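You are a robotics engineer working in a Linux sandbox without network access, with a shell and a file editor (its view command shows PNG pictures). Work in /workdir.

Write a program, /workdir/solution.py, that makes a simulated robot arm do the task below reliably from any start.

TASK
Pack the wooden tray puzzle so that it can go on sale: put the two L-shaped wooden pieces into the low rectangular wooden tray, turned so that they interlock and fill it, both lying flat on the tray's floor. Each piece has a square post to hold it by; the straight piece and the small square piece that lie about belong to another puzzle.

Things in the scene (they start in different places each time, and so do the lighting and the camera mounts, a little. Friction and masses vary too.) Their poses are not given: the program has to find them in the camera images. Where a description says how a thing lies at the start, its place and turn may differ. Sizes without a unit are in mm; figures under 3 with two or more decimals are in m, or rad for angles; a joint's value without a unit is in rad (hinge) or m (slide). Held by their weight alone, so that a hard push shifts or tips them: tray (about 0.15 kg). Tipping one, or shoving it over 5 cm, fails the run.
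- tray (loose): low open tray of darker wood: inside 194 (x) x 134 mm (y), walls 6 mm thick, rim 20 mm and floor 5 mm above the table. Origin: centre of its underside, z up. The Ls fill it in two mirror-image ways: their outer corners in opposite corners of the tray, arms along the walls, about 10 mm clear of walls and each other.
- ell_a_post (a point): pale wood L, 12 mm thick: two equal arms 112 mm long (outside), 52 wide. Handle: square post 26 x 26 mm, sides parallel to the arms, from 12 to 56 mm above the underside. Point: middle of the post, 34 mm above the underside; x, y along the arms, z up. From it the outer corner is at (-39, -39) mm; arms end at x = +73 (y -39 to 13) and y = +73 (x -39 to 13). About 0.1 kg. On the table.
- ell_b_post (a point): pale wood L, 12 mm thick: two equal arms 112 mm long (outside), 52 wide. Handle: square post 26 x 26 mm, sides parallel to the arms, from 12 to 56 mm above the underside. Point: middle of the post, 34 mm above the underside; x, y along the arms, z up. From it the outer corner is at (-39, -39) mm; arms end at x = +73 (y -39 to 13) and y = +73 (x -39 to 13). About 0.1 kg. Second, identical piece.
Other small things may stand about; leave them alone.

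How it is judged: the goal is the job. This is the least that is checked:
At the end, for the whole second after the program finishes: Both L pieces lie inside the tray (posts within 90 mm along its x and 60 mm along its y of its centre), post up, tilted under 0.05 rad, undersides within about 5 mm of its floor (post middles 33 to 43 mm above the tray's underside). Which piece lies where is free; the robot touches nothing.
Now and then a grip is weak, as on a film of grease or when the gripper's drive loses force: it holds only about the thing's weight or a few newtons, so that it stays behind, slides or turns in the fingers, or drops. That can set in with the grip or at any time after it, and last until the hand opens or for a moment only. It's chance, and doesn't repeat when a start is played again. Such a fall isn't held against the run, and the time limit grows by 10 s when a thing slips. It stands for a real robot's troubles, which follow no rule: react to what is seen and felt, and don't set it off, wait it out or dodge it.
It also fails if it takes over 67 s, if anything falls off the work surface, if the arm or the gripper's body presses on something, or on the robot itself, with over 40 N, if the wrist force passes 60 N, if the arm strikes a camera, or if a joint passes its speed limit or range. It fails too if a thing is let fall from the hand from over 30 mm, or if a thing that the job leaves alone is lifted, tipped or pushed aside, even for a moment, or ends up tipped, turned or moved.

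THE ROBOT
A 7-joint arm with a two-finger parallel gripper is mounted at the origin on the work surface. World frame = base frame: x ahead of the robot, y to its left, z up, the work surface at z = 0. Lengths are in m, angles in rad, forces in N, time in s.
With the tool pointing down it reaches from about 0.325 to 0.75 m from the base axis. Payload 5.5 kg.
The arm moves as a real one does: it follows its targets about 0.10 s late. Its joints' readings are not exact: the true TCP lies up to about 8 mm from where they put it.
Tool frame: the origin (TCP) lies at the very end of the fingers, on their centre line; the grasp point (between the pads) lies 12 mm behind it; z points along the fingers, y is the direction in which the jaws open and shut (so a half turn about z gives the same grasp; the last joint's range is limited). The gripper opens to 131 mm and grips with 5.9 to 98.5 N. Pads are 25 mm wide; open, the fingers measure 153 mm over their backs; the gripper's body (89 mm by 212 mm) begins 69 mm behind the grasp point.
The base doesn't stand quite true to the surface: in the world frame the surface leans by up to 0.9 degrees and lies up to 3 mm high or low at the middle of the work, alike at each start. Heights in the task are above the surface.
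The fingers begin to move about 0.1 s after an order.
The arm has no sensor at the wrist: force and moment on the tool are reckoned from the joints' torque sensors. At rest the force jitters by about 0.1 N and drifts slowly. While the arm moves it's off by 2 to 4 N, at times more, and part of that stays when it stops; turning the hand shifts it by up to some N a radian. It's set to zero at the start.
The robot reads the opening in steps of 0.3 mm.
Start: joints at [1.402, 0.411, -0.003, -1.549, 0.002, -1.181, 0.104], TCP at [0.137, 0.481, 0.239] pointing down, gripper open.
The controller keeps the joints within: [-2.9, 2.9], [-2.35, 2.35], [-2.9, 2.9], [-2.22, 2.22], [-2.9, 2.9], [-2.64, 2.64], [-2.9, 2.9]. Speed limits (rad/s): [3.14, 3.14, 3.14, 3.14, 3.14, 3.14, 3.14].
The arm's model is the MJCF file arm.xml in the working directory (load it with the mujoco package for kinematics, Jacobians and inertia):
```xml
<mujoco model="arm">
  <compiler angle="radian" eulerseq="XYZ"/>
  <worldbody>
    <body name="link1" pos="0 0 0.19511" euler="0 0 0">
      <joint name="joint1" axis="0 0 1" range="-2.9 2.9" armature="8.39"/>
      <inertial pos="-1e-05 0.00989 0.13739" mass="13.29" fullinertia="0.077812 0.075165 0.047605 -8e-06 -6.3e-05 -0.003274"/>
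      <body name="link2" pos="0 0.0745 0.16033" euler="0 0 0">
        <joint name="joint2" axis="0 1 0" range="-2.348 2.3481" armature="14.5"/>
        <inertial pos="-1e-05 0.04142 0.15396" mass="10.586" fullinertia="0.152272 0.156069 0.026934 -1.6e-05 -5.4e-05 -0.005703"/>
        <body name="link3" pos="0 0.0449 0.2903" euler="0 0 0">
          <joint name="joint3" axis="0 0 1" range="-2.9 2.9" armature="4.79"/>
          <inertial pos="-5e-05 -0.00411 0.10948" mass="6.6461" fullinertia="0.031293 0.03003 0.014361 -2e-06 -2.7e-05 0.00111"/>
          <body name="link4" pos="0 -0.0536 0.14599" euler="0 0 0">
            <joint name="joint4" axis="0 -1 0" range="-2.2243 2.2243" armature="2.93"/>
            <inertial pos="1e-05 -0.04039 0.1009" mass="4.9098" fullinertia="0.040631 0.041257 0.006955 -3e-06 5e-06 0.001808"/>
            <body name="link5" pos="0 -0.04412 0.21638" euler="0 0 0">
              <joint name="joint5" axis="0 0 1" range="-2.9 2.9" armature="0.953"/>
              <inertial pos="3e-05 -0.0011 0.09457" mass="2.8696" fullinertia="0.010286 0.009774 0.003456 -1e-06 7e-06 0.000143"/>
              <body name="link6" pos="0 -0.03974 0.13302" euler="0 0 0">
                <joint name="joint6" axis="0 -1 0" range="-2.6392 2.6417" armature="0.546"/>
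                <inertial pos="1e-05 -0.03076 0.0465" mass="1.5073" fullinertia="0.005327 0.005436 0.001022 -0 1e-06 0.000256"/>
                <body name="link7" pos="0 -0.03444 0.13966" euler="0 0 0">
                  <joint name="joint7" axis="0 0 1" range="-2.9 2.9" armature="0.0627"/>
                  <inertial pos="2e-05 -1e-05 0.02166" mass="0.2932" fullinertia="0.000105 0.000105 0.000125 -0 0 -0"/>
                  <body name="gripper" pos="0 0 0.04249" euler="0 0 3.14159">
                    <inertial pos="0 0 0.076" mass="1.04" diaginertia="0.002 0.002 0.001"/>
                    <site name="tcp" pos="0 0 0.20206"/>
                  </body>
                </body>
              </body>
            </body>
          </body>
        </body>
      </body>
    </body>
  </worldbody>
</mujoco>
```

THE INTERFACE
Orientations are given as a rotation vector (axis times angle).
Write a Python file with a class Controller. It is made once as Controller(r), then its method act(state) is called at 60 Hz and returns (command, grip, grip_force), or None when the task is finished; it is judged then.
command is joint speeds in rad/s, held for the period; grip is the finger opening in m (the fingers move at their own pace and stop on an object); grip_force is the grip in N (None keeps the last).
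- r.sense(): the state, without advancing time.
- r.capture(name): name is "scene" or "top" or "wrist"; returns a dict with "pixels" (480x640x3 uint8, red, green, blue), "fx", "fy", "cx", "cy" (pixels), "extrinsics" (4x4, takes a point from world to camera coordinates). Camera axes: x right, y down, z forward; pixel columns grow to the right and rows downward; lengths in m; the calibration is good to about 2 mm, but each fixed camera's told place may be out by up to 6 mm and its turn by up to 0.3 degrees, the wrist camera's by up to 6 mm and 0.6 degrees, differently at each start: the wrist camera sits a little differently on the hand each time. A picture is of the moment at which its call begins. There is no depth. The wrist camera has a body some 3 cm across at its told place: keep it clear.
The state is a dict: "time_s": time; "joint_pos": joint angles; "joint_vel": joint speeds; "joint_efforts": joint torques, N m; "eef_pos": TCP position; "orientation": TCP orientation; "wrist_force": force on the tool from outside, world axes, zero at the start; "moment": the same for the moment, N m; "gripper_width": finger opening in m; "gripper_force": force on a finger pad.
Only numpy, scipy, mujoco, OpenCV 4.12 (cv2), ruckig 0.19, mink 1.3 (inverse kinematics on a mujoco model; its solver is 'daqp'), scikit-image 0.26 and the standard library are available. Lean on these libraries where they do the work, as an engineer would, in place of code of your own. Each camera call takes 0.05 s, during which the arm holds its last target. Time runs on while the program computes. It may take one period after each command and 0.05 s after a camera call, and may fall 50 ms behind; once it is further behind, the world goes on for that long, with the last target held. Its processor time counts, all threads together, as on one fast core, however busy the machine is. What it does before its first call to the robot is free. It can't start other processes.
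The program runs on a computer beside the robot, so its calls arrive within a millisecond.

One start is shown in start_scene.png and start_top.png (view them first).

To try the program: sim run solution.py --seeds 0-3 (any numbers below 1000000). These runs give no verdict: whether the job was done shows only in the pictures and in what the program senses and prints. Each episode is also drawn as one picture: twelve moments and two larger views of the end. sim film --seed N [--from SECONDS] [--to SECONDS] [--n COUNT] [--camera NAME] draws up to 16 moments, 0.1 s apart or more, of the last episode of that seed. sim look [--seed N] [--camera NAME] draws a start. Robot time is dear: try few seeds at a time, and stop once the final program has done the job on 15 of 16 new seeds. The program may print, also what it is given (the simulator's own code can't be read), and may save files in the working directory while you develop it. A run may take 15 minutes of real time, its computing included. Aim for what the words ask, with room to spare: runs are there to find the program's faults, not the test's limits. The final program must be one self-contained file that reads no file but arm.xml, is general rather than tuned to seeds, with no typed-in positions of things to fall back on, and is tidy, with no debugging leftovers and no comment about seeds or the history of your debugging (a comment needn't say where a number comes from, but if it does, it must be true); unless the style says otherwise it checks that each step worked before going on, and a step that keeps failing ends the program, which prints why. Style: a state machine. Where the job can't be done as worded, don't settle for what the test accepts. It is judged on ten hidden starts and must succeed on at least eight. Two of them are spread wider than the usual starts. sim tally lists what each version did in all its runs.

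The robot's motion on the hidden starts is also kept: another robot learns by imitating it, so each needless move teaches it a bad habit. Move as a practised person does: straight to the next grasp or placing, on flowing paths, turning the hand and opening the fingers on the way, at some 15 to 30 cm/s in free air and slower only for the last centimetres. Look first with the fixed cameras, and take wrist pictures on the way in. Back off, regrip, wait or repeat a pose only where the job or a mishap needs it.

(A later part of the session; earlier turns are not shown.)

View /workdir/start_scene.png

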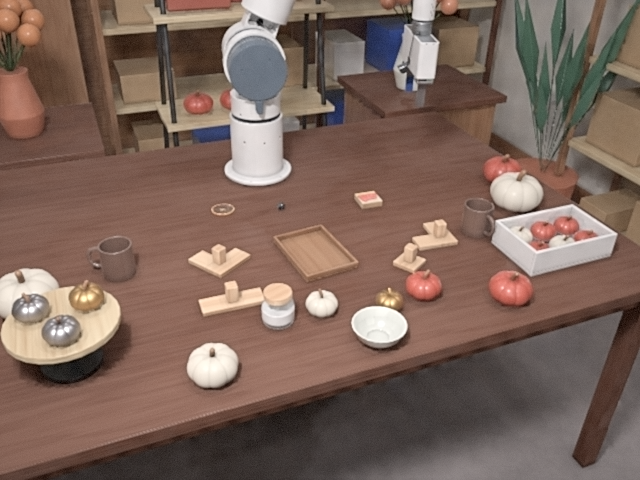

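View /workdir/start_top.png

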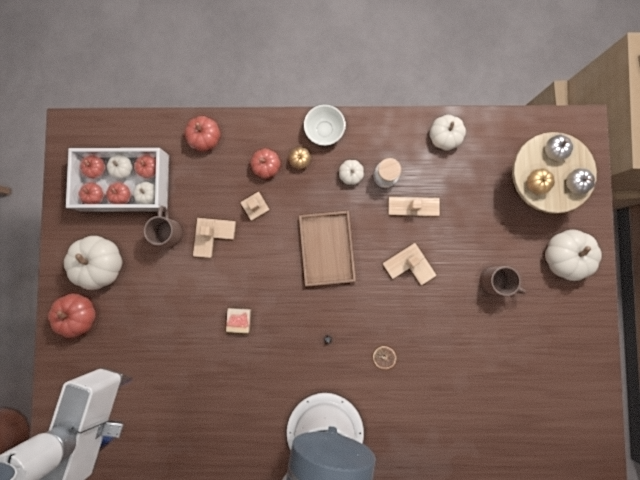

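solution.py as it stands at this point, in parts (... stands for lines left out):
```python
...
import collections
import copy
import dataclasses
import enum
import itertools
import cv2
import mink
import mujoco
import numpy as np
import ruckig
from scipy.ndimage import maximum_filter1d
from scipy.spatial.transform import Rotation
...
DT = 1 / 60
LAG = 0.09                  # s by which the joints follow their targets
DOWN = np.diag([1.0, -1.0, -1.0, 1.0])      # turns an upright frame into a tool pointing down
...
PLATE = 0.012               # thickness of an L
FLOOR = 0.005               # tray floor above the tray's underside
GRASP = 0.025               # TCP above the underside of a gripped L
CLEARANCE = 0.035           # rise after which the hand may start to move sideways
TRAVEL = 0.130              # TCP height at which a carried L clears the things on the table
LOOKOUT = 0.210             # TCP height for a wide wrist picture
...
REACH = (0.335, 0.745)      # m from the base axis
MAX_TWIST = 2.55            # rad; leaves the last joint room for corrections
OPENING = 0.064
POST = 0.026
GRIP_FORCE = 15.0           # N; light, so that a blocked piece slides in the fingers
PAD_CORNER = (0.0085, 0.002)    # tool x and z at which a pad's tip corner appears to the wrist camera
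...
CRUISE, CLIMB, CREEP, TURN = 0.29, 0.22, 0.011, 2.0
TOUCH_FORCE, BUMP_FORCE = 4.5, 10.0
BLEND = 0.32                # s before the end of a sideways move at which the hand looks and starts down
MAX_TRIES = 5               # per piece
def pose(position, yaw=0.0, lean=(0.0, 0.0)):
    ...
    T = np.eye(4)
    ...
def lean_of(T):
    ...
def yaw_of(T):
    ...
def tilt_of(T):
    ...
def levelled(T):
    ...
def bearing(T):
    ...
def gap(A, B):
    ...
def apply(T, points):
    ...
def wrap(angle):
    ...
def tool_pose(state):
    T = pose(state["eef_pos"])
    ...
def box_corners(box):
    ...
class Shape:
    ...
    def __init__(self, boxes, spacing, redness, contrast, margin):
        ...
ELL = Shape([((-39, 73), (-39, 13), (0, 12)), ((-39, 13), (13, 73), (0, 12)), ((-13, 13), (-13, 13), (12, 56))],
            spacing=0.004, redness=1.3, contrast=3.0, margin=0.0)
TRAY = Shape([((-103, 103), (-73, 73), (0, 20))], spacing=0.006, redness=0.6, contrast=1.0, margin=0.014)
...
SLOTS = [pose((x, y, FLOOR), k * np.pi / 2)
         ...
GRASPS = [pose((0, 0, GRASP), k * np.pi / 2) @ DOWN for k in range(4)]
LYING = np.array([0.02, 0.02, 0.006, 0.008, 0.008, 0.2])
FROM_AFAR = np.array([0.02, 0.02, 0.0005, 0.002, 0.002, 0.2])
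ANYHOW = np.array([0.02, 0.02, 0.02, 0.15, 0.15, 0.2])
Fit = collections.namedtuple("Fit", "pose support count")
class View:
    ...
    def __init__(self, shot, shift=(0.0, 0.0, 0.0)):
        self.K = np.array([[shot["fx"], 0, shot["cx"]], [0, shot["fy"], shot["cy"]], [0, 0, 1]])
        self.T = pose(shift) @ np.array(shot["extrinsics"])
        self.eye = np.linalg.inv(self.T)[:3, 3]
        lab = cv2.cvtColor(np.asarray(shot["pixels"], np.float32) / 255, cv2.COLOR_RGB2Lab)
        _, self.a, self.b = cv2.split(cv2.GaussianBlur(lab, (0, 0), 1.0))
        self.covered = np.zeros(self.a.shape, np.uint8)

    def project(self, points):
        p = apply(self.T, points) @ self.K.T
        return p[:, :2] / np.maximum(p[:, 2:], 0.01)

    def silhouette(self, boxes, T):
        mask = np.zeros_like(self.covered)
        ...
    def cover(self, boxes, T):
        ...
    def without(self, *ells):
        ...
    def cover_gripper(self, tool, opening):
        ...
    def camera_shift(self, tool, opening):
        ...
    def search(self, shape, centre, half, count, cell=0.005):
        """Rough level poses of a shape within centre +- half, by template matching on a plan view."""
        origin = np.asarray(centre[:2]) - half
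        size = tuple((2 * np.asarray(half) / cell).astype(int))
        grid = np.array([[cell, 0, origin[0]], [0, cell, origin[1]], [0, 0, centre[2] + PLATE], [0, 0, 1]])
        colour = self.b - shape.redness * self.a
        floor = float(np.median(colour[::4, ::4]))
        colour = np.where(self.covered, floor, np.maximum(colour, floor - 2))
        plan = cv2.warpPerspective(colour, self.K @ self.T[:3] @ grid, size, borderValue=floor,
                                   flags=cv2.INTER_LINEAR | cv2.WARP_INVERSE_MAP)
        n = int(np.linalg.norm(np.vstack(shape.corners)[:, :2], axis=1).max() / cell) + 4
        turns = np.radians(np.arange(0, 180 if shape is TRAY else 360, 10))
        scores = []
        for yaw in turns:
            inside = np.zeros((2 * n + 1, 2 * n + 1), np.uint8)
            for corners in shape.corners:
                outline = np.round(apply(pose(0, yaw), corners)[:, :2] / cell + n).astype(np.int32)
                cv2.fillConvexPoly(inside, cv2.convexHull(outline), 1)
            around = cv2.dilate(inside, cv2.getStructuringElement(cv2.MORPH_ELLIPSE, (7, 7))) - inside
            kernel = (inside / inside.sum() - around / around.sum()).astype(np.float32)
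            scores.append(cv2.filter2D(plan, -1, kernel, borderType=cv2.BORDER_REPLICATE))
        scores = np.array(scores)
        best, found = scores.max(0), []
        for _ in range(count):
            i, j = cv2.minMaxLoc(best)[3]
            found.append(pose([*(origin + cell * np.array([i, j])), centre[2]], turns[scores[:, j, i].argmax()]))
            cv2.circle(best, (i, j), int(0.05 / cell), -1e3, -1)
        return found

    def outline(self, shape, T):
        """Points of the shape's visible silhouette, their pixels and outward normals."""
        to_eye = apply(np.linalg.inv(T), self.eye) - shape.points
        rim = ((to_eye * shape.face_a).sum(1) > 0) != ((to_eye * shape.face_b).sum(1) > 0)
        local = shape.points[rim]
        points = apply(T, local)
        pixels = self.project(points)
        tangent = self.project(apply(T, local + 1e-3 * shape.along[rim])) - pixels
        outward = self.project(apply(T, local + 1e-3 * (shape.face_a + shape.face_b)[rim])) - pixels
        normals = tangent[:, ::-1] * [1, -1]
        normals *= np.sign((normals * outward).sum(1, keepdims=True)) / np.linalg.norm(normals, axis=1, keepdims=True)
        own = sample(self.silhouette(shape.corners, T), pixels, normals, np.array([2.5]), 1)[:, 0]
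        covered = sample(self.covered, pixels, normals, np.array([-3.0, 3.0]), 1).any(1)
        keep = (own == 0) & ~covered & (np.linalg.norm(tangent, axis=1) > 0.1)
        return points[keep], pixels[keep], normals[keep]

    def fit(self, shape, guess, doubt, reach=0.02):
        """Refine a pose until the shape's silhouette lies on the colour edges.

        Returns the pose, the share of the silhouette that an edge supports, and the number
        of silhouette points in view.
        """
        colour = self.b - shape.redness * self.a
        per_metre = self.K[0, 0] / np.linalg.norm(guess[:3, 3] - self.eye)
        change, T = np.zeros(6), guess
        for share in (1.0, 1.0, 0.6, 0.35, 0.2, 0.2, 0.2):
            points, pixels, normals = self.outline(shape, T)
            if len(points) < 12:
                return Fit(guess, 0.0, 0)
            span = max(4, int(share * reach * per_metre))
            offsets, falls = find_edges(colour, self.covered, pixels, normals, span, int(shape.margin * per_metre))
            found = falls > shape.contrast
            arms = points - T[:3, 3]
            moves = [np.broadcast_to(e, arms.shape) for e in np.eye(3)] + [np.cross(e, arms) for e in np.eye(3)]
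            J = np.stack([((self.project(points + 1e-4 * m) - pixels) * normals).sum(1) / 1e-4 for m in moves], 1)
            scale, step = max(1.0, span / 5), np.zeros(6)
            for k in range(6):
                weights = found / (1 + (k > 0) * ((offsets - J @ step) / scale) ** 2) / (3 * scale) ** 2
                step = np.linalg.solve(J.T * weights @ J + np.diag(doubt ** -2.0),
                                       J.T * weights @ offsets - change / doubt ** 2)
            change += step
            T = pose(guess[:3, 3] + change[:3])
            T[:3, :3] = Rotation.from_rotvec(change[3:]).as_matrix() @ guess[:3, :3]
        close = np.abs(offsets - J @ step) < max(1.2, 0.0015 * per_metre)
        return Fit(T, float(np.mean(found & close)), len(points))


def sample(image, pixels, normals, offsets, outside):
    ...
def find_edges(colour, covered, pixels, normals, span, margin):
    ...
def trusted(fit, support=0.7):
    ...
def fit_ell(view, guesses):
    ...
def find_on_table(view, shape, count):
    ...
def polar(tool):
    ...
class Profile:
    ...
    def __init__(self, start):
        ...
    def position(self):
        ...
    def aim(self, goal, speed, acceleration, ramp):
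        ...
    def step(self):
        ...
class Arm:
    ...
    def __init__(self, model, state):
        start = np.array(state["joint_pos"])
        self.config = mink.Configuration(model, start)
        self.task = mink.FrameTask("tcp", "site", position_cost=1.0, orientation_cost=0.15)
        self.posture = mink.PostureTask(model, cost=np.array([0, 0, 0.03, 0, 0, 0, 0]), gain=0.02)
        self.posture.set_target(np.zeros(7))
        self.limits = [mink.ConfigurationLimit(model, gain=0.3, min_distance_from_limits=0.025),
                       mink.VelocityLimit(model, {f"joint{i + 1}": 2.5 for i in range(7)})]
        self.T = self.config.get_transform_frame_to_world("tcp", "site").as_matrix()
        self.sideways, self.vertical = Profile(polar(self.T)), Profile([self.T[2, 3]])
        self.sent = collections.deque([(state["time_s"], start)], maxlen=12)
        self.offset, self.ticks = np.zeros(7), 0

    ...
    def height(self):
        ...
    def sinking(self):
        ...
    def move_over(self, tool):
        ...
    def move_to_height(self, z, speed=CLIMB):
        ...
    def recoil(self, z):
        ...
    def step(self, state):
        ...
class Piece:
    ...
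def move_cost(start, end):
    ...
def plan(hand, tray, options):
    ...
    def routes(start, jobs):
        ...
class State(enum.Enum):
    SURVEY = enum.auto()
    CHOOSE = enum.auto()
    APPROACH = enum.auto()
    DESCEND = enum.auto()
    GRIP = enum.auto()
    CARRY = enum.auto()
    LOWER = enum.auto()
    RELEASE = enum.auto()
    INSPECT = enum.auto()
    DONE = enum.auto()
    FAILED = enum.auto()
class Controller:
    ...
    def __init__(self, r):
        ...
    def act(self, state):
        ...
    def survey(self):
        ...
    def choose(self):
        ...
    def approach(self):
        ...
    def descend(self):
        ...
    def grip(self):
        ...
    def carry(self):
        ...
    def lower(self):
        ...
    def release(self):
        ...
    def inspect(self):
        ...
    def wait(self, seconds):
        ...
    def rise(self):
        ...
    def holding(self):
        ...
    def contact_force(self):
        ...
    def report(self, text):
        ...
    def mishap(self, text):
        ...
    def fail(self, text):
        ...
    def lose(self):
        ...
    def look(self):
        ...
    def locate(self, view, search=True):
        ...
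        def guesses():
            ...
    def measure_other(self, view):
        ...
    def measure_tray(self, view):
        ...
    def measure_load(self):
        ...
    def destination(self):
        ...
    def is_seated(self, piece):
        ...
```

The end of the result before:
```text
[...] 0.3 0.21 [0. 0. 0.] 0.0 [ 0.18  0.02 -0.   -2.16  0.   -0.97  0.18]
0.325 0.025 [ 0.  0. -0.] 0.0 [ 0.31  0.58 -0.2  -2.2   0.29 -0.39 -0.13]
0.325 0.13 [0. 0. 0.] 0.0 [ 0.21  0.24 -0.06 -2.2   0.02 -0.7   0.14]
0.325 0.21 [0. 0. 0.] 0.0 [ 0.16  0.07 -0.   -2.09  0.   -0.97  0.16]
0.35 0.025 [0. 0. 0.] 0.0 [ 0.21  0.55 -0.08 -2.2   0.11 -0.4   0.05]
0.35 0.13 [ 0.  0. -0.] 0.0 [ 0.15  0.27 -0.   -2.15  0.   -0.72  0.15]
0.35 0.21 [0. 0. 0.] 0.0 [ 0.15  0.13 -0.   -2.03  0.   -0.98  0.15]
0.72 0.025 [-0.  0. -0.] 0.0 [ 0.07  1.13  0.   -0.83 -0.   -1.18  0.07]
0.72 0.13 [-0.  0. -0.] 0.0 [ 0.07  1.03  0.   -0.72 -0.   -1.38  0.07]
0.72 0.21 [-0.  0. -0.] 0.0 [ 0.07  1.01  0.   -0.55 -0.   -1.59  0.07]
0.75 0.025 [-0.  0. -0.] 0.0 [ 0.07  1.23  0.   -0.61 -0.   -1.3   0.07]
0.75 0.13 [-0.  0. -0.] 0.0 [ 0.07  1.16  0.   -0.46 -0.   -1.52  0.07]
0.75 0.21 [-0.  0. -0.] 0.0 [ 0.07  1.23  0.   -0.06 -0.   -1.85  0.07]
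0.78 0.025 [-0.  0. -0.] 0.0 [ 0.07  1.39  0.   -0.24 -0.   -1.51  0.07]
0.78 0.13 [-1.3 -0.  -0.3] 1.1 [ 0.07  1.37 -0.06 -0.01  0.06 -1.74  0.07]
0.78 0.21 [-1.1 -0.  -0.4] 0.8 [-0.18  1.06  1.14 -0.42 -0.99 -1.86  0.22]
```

```bash
cd /workdir; python - <<'E'
s=open('solution.py').read()
s=s.replace('''        start = np.array(state["joint_pos"])
''','''        start = np.array(state["joint_pos"])
        model.joint("joint4").range[1] = -0.2       # never quite straighten the elbow
''')
open('solution.py','w').write(s)
E
cat solution.py hook.py > dev.py; time sim run dev.py --seeds 0-3
```

```text
seed 0: ran (16.88 s, 0.17 s of it while the program computed)
  peaks (forces smoothed over 0.04 s; joint_speed as a share of its limit): {'wrist_N': 13.56, 'joint_speed': 0.65}
  printed:
     4.9 load False [ 0.  0. 25.] yaw90.0 lean[-0.  0.] dtray [ 2.6  1.2 -2.8] [('L', 0.51, 67), ('L', 0.51, 67), ('L', 0.54, 71), ('L', 0.52, 67), ('L', 0.53, 68), ('L', 0.54, 71), ('T', 1.0, 55)]
     5.4 load False [ 0.  0. 25.] yaw90.0 lean[-0.  0.] dtray [0.3 0.9 1.3] [('L', 0.47, 66), ('L', 0.49, 65), ('L', 0.53, 70), ('L', 0.51, 68), ('L', 0.48, 65), ('L', 0.51, 69), ('T', 1.0, 32)]
    5.5 s, CARRY: no clear view of the piece and the tray; setting it down by feel
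     7.0 touch dz 0.0 F 4.9
     7.2 seated True [-0.4 -0.5  0.1] yaw-0.1 lean[-0.  0.]
     13.1 load True [ 1.2  0.7 25.8] yaw-0.4 lean[-0.  0.] dtray [ 1.8 -0.7  1.1] [('L', 0.97, 67), ('L', 0.97, 67), ('T', 1.0, 62)]
     14.6 touch dz 0.9 F 11.7
     15.5 seated True [0.7 1.5 0.2] yaw-0.4 lean[ 0. -0.]
     15.5 seated True [-0.7 -1.2 -0.4] yaw-0.1 lean[0. 0.]
    Both pieces lie in the tray.
    log 4115360414
seed 1: ran (13.73 s, 0.17 s of it while the program computed)
  peaks (forces smoothed over 0.04 s; joint_speed as a share of its limit): {'wrist_N': 11.99, 'joint_speed': 0.64}
  printed:
     4.7 load True [ 1.3  1.  21.7] yaw91.5 lean[-0.  0.] dtray [ 4.5  2.8 -1.2] [('L', 0.95, 61), ('L', 0.95, 61), ('T', 1.0, 61)]
     5.8 touch dz 5.1 F 7.3
     6.0 seated True [0.3 0.7 4.4] yaw0.1 lean[-0.1 -0.1]
     9.8 load True [ 2.3 -0.2 25.7] yaw-0.0 lean[-0.  0.] dtray [-1.9 -1.9  1.7] [('L', 0.87, 30), ('L', 0.97, 30), ('T', 1.0, 67)]
     11.4 touch dz -0.3 F 12.1
     12.3 seated True [1.2 0.5 0.5] yaw-0.0 lean[0. 0.]
     12.3 seated True [0.7 1.8 0.6] yaw1.4 lean[-0. -0.]
    Both pieces lie in the tray.
    log 3137741731
seed 2: ran (15.37 s, 0.16 s of it while the program computed)
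  peaks (forces smoothed over 0.04 s; joint_speed as a share of its limit): {'wrist_N': 20.5, 'joint_speed': 0.36}
  printed:
     5.4 load True [ 0.5  1.6 27.1] yaw90.3 lean[-0.  0.] dtray [ 5.5  4.2 -3.7] [('L', 0.88, 66), ('L', 0.76, 68), ('T', 1.0, 60)]
     7.3 touch dz -4.8 F -0.1
     7.5 seated True [0.9 0.8 2.7] yaw-2.2 lean[-0.1 -0.1]
     11.4 load True [ 0.5 -0.8 26. ] yaw0.2 lean[-0.  0.] dtray [-2.1 -0.5  1.4] [('L', 0.96, 48), ('L', 0.96, 48), ('T', 1.0, 41)]
     13.0 touch dz -1.4 F 6.1
     14.0 seated True [ 0.6  1.1 -1. ] yaw-0.0 lean[ 0. -0.]
     14.0 seated True [1.8 1.6 1. ] yaw-0.4 lean[-0. -0.]
    Both pieces lie in the tray.
    log 3309207010
seed 3: ran (15.57 s, 0.17 s of it while the program computed)
  peaks (forces smoothed over 0.04 s; joint_speed as a share of its limit): {'wrist_N': 27.68, 'joint_speed': 0.26}
  printed:
     6.0 load True [ 1.5 -0.6 24.8] yaw-0.3 lean[-0.  0.] dtray [ 5.3 -0.9 -2.4] [('L', 1.0, 66), ('L', 1.0, 65), ('T', 1.0, 72)]
     7.5 touch dz 0.3 F 12.9
     7.7 seated True [-0.4  0.9  0.7] yaw-0.1 lean[0. 0.]
     11.9 load True [ 0.8 -0.9 24.2] yaw90.4 lean[-0.  0.] dtray [ 1.6  3.4 -1.4] [('L', 0.92, 62), ('L', 0.92, 62), ('T', 1.0, 46)]
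     13.2 touch dz 2.7 F 7.7
     14.2 seated True [0.7 0.5 2. ] yaw-0.2 lean[0. 0.]
     14.2 seated True [-1.3  1.4 -1.4] yaw-0.0 lean[ 0.1 -0. ]
    Both pieces lie in the tray.
    log 895132442
seed 0 drawn, picture: /workdir/pics/film_19_0.png
seed 1 drawn, picture: /workdir/pics/film_19_1.png
seed 2 drawn, picture: /workdir/pics/film_19_2.png
seed 3 drawn, picture: /workdir/pics/film_19_3.png
4 run

real	0m22.835s
user	0m0.031s
sys	0m0.000s
```

```bash
cd /workdir; cat > v6.py <<'E'
from solution import *
import pickle,sys
o=[]
for h in sys.argv[1:]:
    D=pickle.load(open(f'data/r_{h}.pkl','rb')); sh=D['shots']
    shift=View(sh[0][1]).camera_shift(tool_pose(sh[0][2]),.131)
    for n,c,st,state in sh:
        if 'CARRY' not in state: continue
        v=View(c,shift); tool=tool_pose(st); v.cover_gripper(tool,st['gripper_width'])
        f=max((v.fit(ELL,tool@np.linalg.inv(g),ANYHOW) for g in GRASPS[:2]),key=lambda f:f.support)
        im=c['pixels'][...,::-1].copy()
        col=cv2.applyColorMap(np.clip((v.b-1.3*v.a)*7+70,0,255).astype(np.uint8),cv2.COLORMAP_TURBO)
        for x in (im,col):
          for p in v.outline(ELL,f.pose)[1]: cv2.circle(x,tuple(np.round(p).astype(int)),1,(255,0,0),-1)
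          cv2.drawContours(x,cv2.findContours(v.covered,cv2.RETR_LIST,cv2.CHAIN_APPROX_NONE)[0],-1,(0,255,0),1)
        g=np.linalg.inv(f.pose)@tool@DOWN
        print(h,(shift*1e3).round(1),(g[:3,3]*1e3).round(1),np.degrees(lean_of(g)).round(1),f.support)
        o+=[im[40:400,90:560],col[40:400,90:560]]
while len(o)%4:o.append(o[0]*0)
cv2.imwrite('m.png',np.vstack([np.hstack(o[i:i+4]) for i in range(0,len(o),4)]))
E
python v6.py 4115360414 3137741731 3309207010 895132442
```

View /workdir/m.png

```text
4115360414 [0.6 2.3 0.6] [-0.1  0.1 24.4] [0.6 0.1] 0.5147058823529411
4115360414 [0.6 2.3 0.6] [ 0.2  3.4 24.6] [0.4 0.8] 0.4696969696969697
4115360414 [0.6 2.3 0.6] [ 1.   1.  26.2] [-1.1 -0.5] 0.9701492537313433
3137741731 [-4.6  1.7 -0.5] [ 2.6  0.9 24.3] [-1.2  4.6] 0.9696969696969697
3137741731 [-4.6  1.7 -0.5] [-10.5  -6.5  30.3] [0.4 0.1] 0.4057971014492754
3309207010 [1.  2.6 2.8] [ 2.8  2.1 26.5] [-0.1  4.3] 0.8636363636363636
3309207010 [1.  2.6 2.8] [ 1.3  1.1 25.2] [-3.   0.2] 0.8208955223880597
895132442 [-0.1 -1.  -1.5] [ 1.4 -0.4 25.1] [-1.  -0.5] 1.0
895132442 [-0.1 -1.  -1.5] [ 0.8 -0.9 24.1] [ 0.3 -0.1] 0.8507462686567164
```

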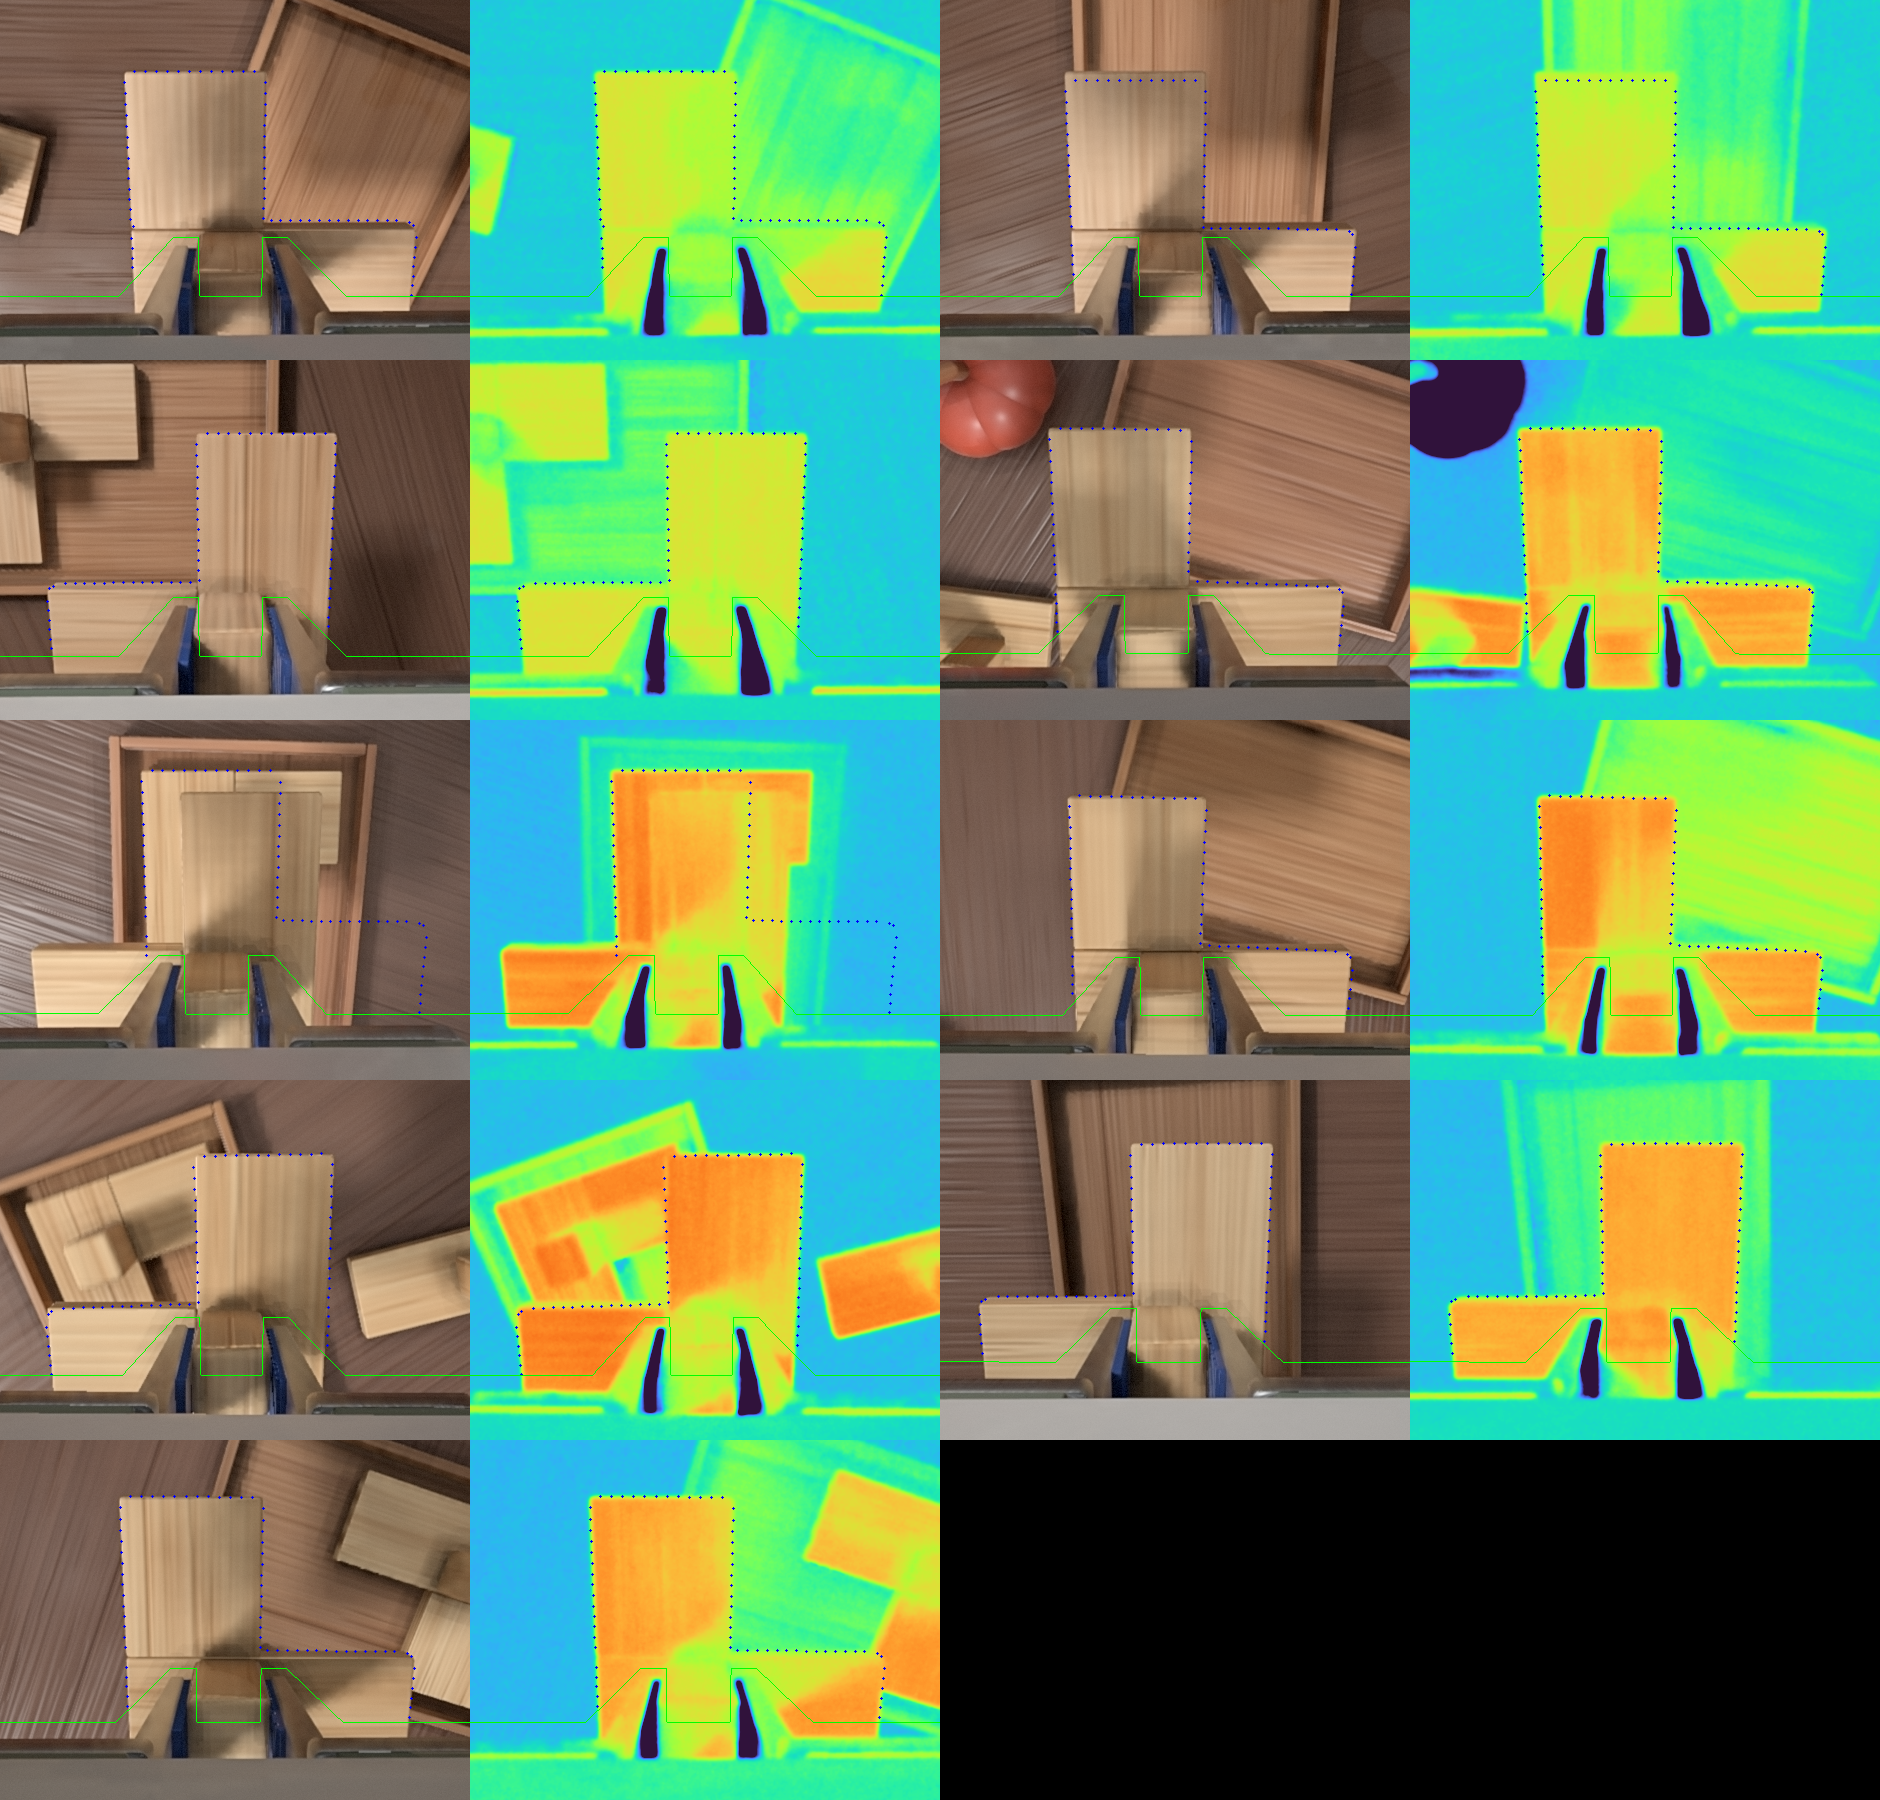

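```bash
cd /workdir; python - <<'E'
s=open('solution.py').read()
s=s.replace('''        """Points of the shape's visible silhouette, their pixels and outward normals."""''','''        """Points of the shape's visible silhouette, their pixels and outward normals, and how vague each is.

        A bottom edge is vague: the side face above it may be shaded to the background's colour.
        """''')
s=s.replace("return points[keep], pixels[keep], normals[keep]","return points[keep], pixels[keep], normals[keep], np.where(local[keep, 2] > 0, 1.0, 2.5)")
s=s.replace("points, pixels, normals = self.outline","points, pixels, normals, vague = self.outline")
s=s.replace("/ (3 * scale) ** 2","/ (3 * scale * vague) ** 2")
s=s.replace("< max(1.2, 0.0015 * per_metre)","< np.maximum(1.2, 0.0012 * vague * per_metre)")
s=s.replace("colour = self.b - shape.redness * self.a","colour = self.colour(shape)")
s=s.replace('''    def project(self''','''    def colour(self, shape):
        return self.b - shape.redness * self.a

    def project(self''')
open('solution.py','w').write(s)
E
cat > t4.py <<'E'
from solution import *
import pickle,glob
np.set_printoptions(precision=1,suppress=True,linewidth=200)
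cases=[]
for h in (4115360414,3137741731,3309207010,895132442):
    D=pickle.load(open(f'data/r_{h}.pkl','rb')); sh=D['shots']
    shift=View(sh[0][1]).camera_shift(tool_pose(sh[0][2]),.131)
    for n,c,st,state in sh:
        if n!='wrist' or 'SURVEY' in state: continue
        v=View(c,shift); tool=tool_pose(st); v.cover_gripper(tool,st['gripper_width'])
        if 'CARRY' in state or 'RELEASE' in state: cases.append((v,tool,state))
feats={'1.3':lambda v:v.b-1.3*v.a,'2':lambda v:(v.b-2*v.a)*.75,'3':lambda v:(v.b-3*v.a)*.52,
 'hue':lambda v:28*(v.b-1.7*v.a)/1.2/(np.hypot(v.a,v.b)+6)}
for k,F in feats.items():
    View.colour=lambda v,s:F(v)
    o=[]
    for v,tool,state in cases:
        f=max((v.fit(ELL,tool@np.linalg.inv(g),ANYHOW,.008) for g in GRASPS[:2]),key=lambda f:f.support)
        P,px,nr,_=v.outline(ELL,f.pose); off,fall=find_edges(F(v),v.covered,px,nr,4,0)
        g=np.linalg.inv(f.pose)@tool@DOWN
        o.append([f.support*100,np.percentile(fall,25),g[2,3]*1e3,np.degrees(tilt_of(g))])
    print(k);print(np.array(o).T)
D=pickle.load(open('data/r_3309207010.pkl','rb'))
for st,q,T,o,state in D['ticks'][::3]:
    if 6.3<st['time_s']<7.7 or 3<st['time_s']<4: print(f"{st['time_s']:.2f}",state,(T[:3,3]*1e3),(st['eef_pos']-T[:3,3])*1e3,st['wrist_force'],st['gripper_width'],round(st['gripper_force'],1))
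E
python t4.py
```

```text
1.3
[[ 51.5  45.1  75.8  97.   95.5  80.   45.1  78.9  75.4  70.1 100.   98.4  85.1]
 [  0.7   1.3   3.1   3.4   5.8   6.    0.    3.2   3.8   1.8   6.1   6.2   3.5]
 [ 24.7  25.   24.1  26.7  25.1  23.9  25.8  27.9  20.1  27.3  25.5  23.5  24.6]
 [  0.1   1.6   0.5   0.7   1.2   1.1   1.    1.9   0.7   2.1   1.3   0.8   0.3]]
2
[[ 58.2  64.2  74.2 100.  100.   77.3  45.1  77.6  75.8  67.6 100.   95.3  86.6]
 [  2.5   2.4   3.    4.    5.3   5.8   0.    3.6   3.1   0.9   6.1   6.    3.8]
 [ 25.2  25.1  23.9  26.7  25.   23.8  25.6  27.5  20.3  26.7  25.5  23.6  24.5]
 [  1.4   1.6   0.5   0.9   1.    0.7   0.9   0.6   0.3   1.2   1.3   1.    0.3]]
3
[[ 78.9  76.1  71.2  98.5  95.5  77.3  45.1  77.9  73.8  66.2 100.   81.2  86.6]
 [  3.3   3.2   2.8   3.8   4.1   5.4   0.    4.    2.4   0.4   5.5   4.9   3.7]
 [ 25.3  25.2  24.   26.4  25.   23.7  25.5  27.3  20.2  26.1  25.6  23.8  24.5]
 [  2.    1.8   0.4   0.3   0.8   0.4   0.8   0.5   0.3   0.2   1.4   1.2   0.6]]
hue
[[ 59.7  65.7  77.6  98.5 100.   76.9  45.1  78.9  73.8  67.6 100.   98.4  91. ]
 [  2.5   2.7   3.3   3.7   4.8   6.1   0.    3.5   2.6   0.5   6.1   6.1   3.8]
 [ 24.9  24.2  23.5  25.7  24.2  23.1  25.   26.6  20.   25.5  25.2  22.7  23.7]
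 [  1.    1.1   0.9   0.7   1.7   0.5   0.3   1.5   0.8   0.6   1.1   0.1   0.5]]
3.01 State.DESCEND [531.1 261.3  28.6] [ 3.7 -0.5 17.5] [-2.  -1.8 -1.2] 0.063936 0.0
3.06 State.DESCEND [531.1 261.3  25.7] [ 2.8 -0.7 10.9] [-1.6 -1.5 -1.3] 0.063936 0.0
3.11 State.GRIP [531.1 261.3  24.9] [ 1.9 -1.2  4.6] [-0.9 -1.5 -1.2] 0.063936 0.0
3.16 State.GRIP [531.1 261.3  24.8] [ 1.4 -1.7  0.7] [-0.8 -1.6 -0.8] 0.063936 0.0
3.21 State.GRIP [531.1 261.3  24.8] [ 1.5 -1.7 -0.3] [-1.3 -2.4 -0.3] 0.063072 0.0
3.26 State.GRIP [531.1 261.3  24.8] [ 2.3 -1.2  0.3] [-1.  -2.5  0.8] 0.05616 0.0
3.31 State.GRIP [531.1 261.3  24.8] [ 2.5 -0.6  0.4] [-0.4 -2.4  1.6] 0.045792 0.0
3.36 State.GRIP [531.1 261.3  24.8] [ 1.7 -0.6 -0.2] [-0.1 -1.4  0.1] 0.034848000000000004 0.0
3.41 State.GRIP [531.1 261.3  24.8] [ 1.4 -0.7 -0.1] [ 0.4 -1.8 -0.1] 0.025920000000000002 14.9
3.46 State.CARRY [531.1 261.3  24.9] [ 1.3 -0.7 -0.2] [ 0.8 -1.7  0.2] 0.025920000000000002 15.0
3.51 State.CARRY [531.1 261.3  25.4] [ 1.3 -0.7 -0.8] [ 0.6 -2.3  0.8] 0.025920000000000002 14.9
3.56 State.CARRY [531.1 261.3  28. ] [ 1.2 -0.8 -3.4] [ 0.5 -2.7  3.1] 0.025920000000000002 15.0
3.61 State.CARRY [531.1 261.3  33.5] [ 1.2 -0.7 -8.8] [ 0.8 -2.5  2.1] 0.025920000000000002 14.9
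3.66 State.CARRY [531.1 261.3  41.9] [  0.1  -1.1 -16.7] [-0.8 -1.6 -3.5] 0.025920000000000002 14.9
3.71 State.CARRY [531.1 261.3  52.4] [ -2.3  -2.5 -23.3] [-2.2 -2.2 -3.7] 0.025920000000000002 14.9
3.76 State.CARRY [531.1 261.3  63.3] [ -3.8  -3.6 -26.6] [-3.1 -2.7 -1.8] 0.025920000000000002 14.9
3.81 State.CARRY [531.2 261.1  74.3] [ -3.5  -3.4 -26.9] [-2.8 -1.3 -1.1] 0.025920000000000002 14.9
3.86 State.CARRY [531.4 260.2  85.3] [ -2.5  -1.7 -25.9] [-1.1 -2.1 -1.1] 0.025920000000000002 14.9
3.91 State.CARRY [532.  257.7  96.3] [ -2.3   1.4 -25. ] [-1.5 -0.1 -0.2] 0.025920000000000002 14.9
3.96 State.CARRY [533.2 252.8 107.2] [ -3.3   6.2 -24.5] [-1.9 -2.  -1.1] 0.025920000000000002 14.9
6.31 State.LOWER [ 492.9 -117.7   35. ] [ 1.6 -1.6  4.8] [-0.8 -1.4 -1.4] 0.025920000000000002 15.0
6.36 State.LOWER [ 492.9 -117.7   35. ] [ 0.3 -1.8  1.9] [-3.4  0.  -2.7] 0.025920000000000002 15.0
6.41 State.LOWER [ 492.9 -117.7   34. ] [-0.7 -2.1  1.4] [-3.2  1.2 -1.3] 0.025920000000000002 15.0
6.46 State.LOWER [ 492.9 -117.7   32.8] [-0.5 -2.1  2.1] [-4.8  1.  -0.9] 0.025920000000000002 15.0
6.51 State.LOWER [ 492.9 -117.7   32.2] [ 0.3 -1.9  2.1] [-4.1 -0.4 -0.4] 0.025920000000000002 15.0
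6.56 State.LOWER [ 492.9 -117.7   31.5] [ 0.4 -1.6  1.7] [-3.4  0.1 -0.8] 0.025920000000000002 15.0
6.61 State.LOWER [ 492.9 -117.7   30.9] [ 0.  -1.4  1.2] [-4.   1.7 -1.3] 0.025920000000000002 15.0
6.66 State.LOWER [ 492.9 -117.7   30.4] [-0.2 -1.3  0.8] [-3.1  1.  -0.9] 0.025920000000000002 15.0
6.71 State.LOWER [ 492.9 -117.7   29.8] [-0.3 -1.2  0.6] [-2.   0.2 -1.9] 0.025920000000000002 15.0
6.76 State.LOWER [ 492.9 -117.7   29.3] [-0.3 -1.1  0.6] [-1.3  0.6 -1. ] 0.025920000000000002 15.0
6.81 State.LOWER [ 492.9 -117.7   28.7] [-0.3 -1.1  0.6] [-1.6  0.6  1.3] 0.025920000000000002 15.0
6.86 State.LOWER [ 492.9 -117.7   28.2] [-0.3 -1.   0.6] [-2.4  1.2  1.7] 0.025920000000000002 15.0
6.91 State.LOWER [ 492.9 -117.7   27.6] [-0.3 -1.   0.6] [-2.9  1.3  0.8] 0.025920000000000002 15.0
6.96 State.LOWER [ 492.9 -117.7   27.1] [-0.3 -0.9  0.6] [-3.2  1.5  1.7] 0.025920000000000002 15.0
7.01 State.LOWER [ 492.9 -117.7   26.5] [-0.2 -0.8  0.5] [-3.   0.2  2.6] 0.025920000000000002 15.0
7.06 State.LOWER [ 492.9 -117.7   26. ] [-0.2 -0.8  0.5] [-3.   0.3  1.8] 0.025920000000000002 15.0
7.11 State.LOWER [ 492.9 -117.7   25.4] [-0.2 -0.7  0.5] [-3.7  0.1  1.6] 0.025920000000000002 15.0
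7.16 State.LOWER [ 492.9 -117.7   24.9] [-0.2 -0.7  0.5] [-3.   1.   2.1] 0.025920000000000002 15.0
7.21 State.LOWER [ 492.9 -117.7   24.3] [-0.2 -0.6  0.4] [-4.5  1.3  2.6] 0.025920000000000002 15.0
7.26 State.LOWER [ 492.9 -117.7   23.8] [-0.2 -0.6  0.4] [-4.5  1.1  2. ] 0.025920000000000002 15.0
7.31 State.LOWER [ 492.9 -117.7   23.2] [-0.2 -0.5  0.4] [-3.7  0.4  2. ] 0.025920000000000002 15.0
7.36 State.RELEASE [ 492.9 -117.7   22.7] [-0.2 -0.5  0.6] [-5.9  4.  10.8] 0.025920000000000002 15.0
7.41 State.RELEASE [ 492.9 -117.7   22.3] [-0.3 -0.5  0.8] [-6.7  4.1 13.5] 0.025920000000000002 15.0
7.46 State.RELEASE [ 492.9 -117.7   22.3] [-0.3 -0.4  0.1] [-4.5  1.7 -0.4] 0.028512 0.0
7.51 State.CHOOSE [ 492.9 -117.7   22.3] [-0.9 -0.4 -0.9] [-4.4  1.1 -1.4] 0.037152 0.0
7.61 State.APPROACH [ 492.9 -117.7   22.6] [-0.9 -0.5 -1.2] [-3.4  0.6  0.1] 0.0576 0.0
7.66 State.APPROACH [ 492.9 -117.7   24.3] [-0.9 -0.7 -3. ] [-3.7  0.2 -1. ] 0.06192 0.0
```

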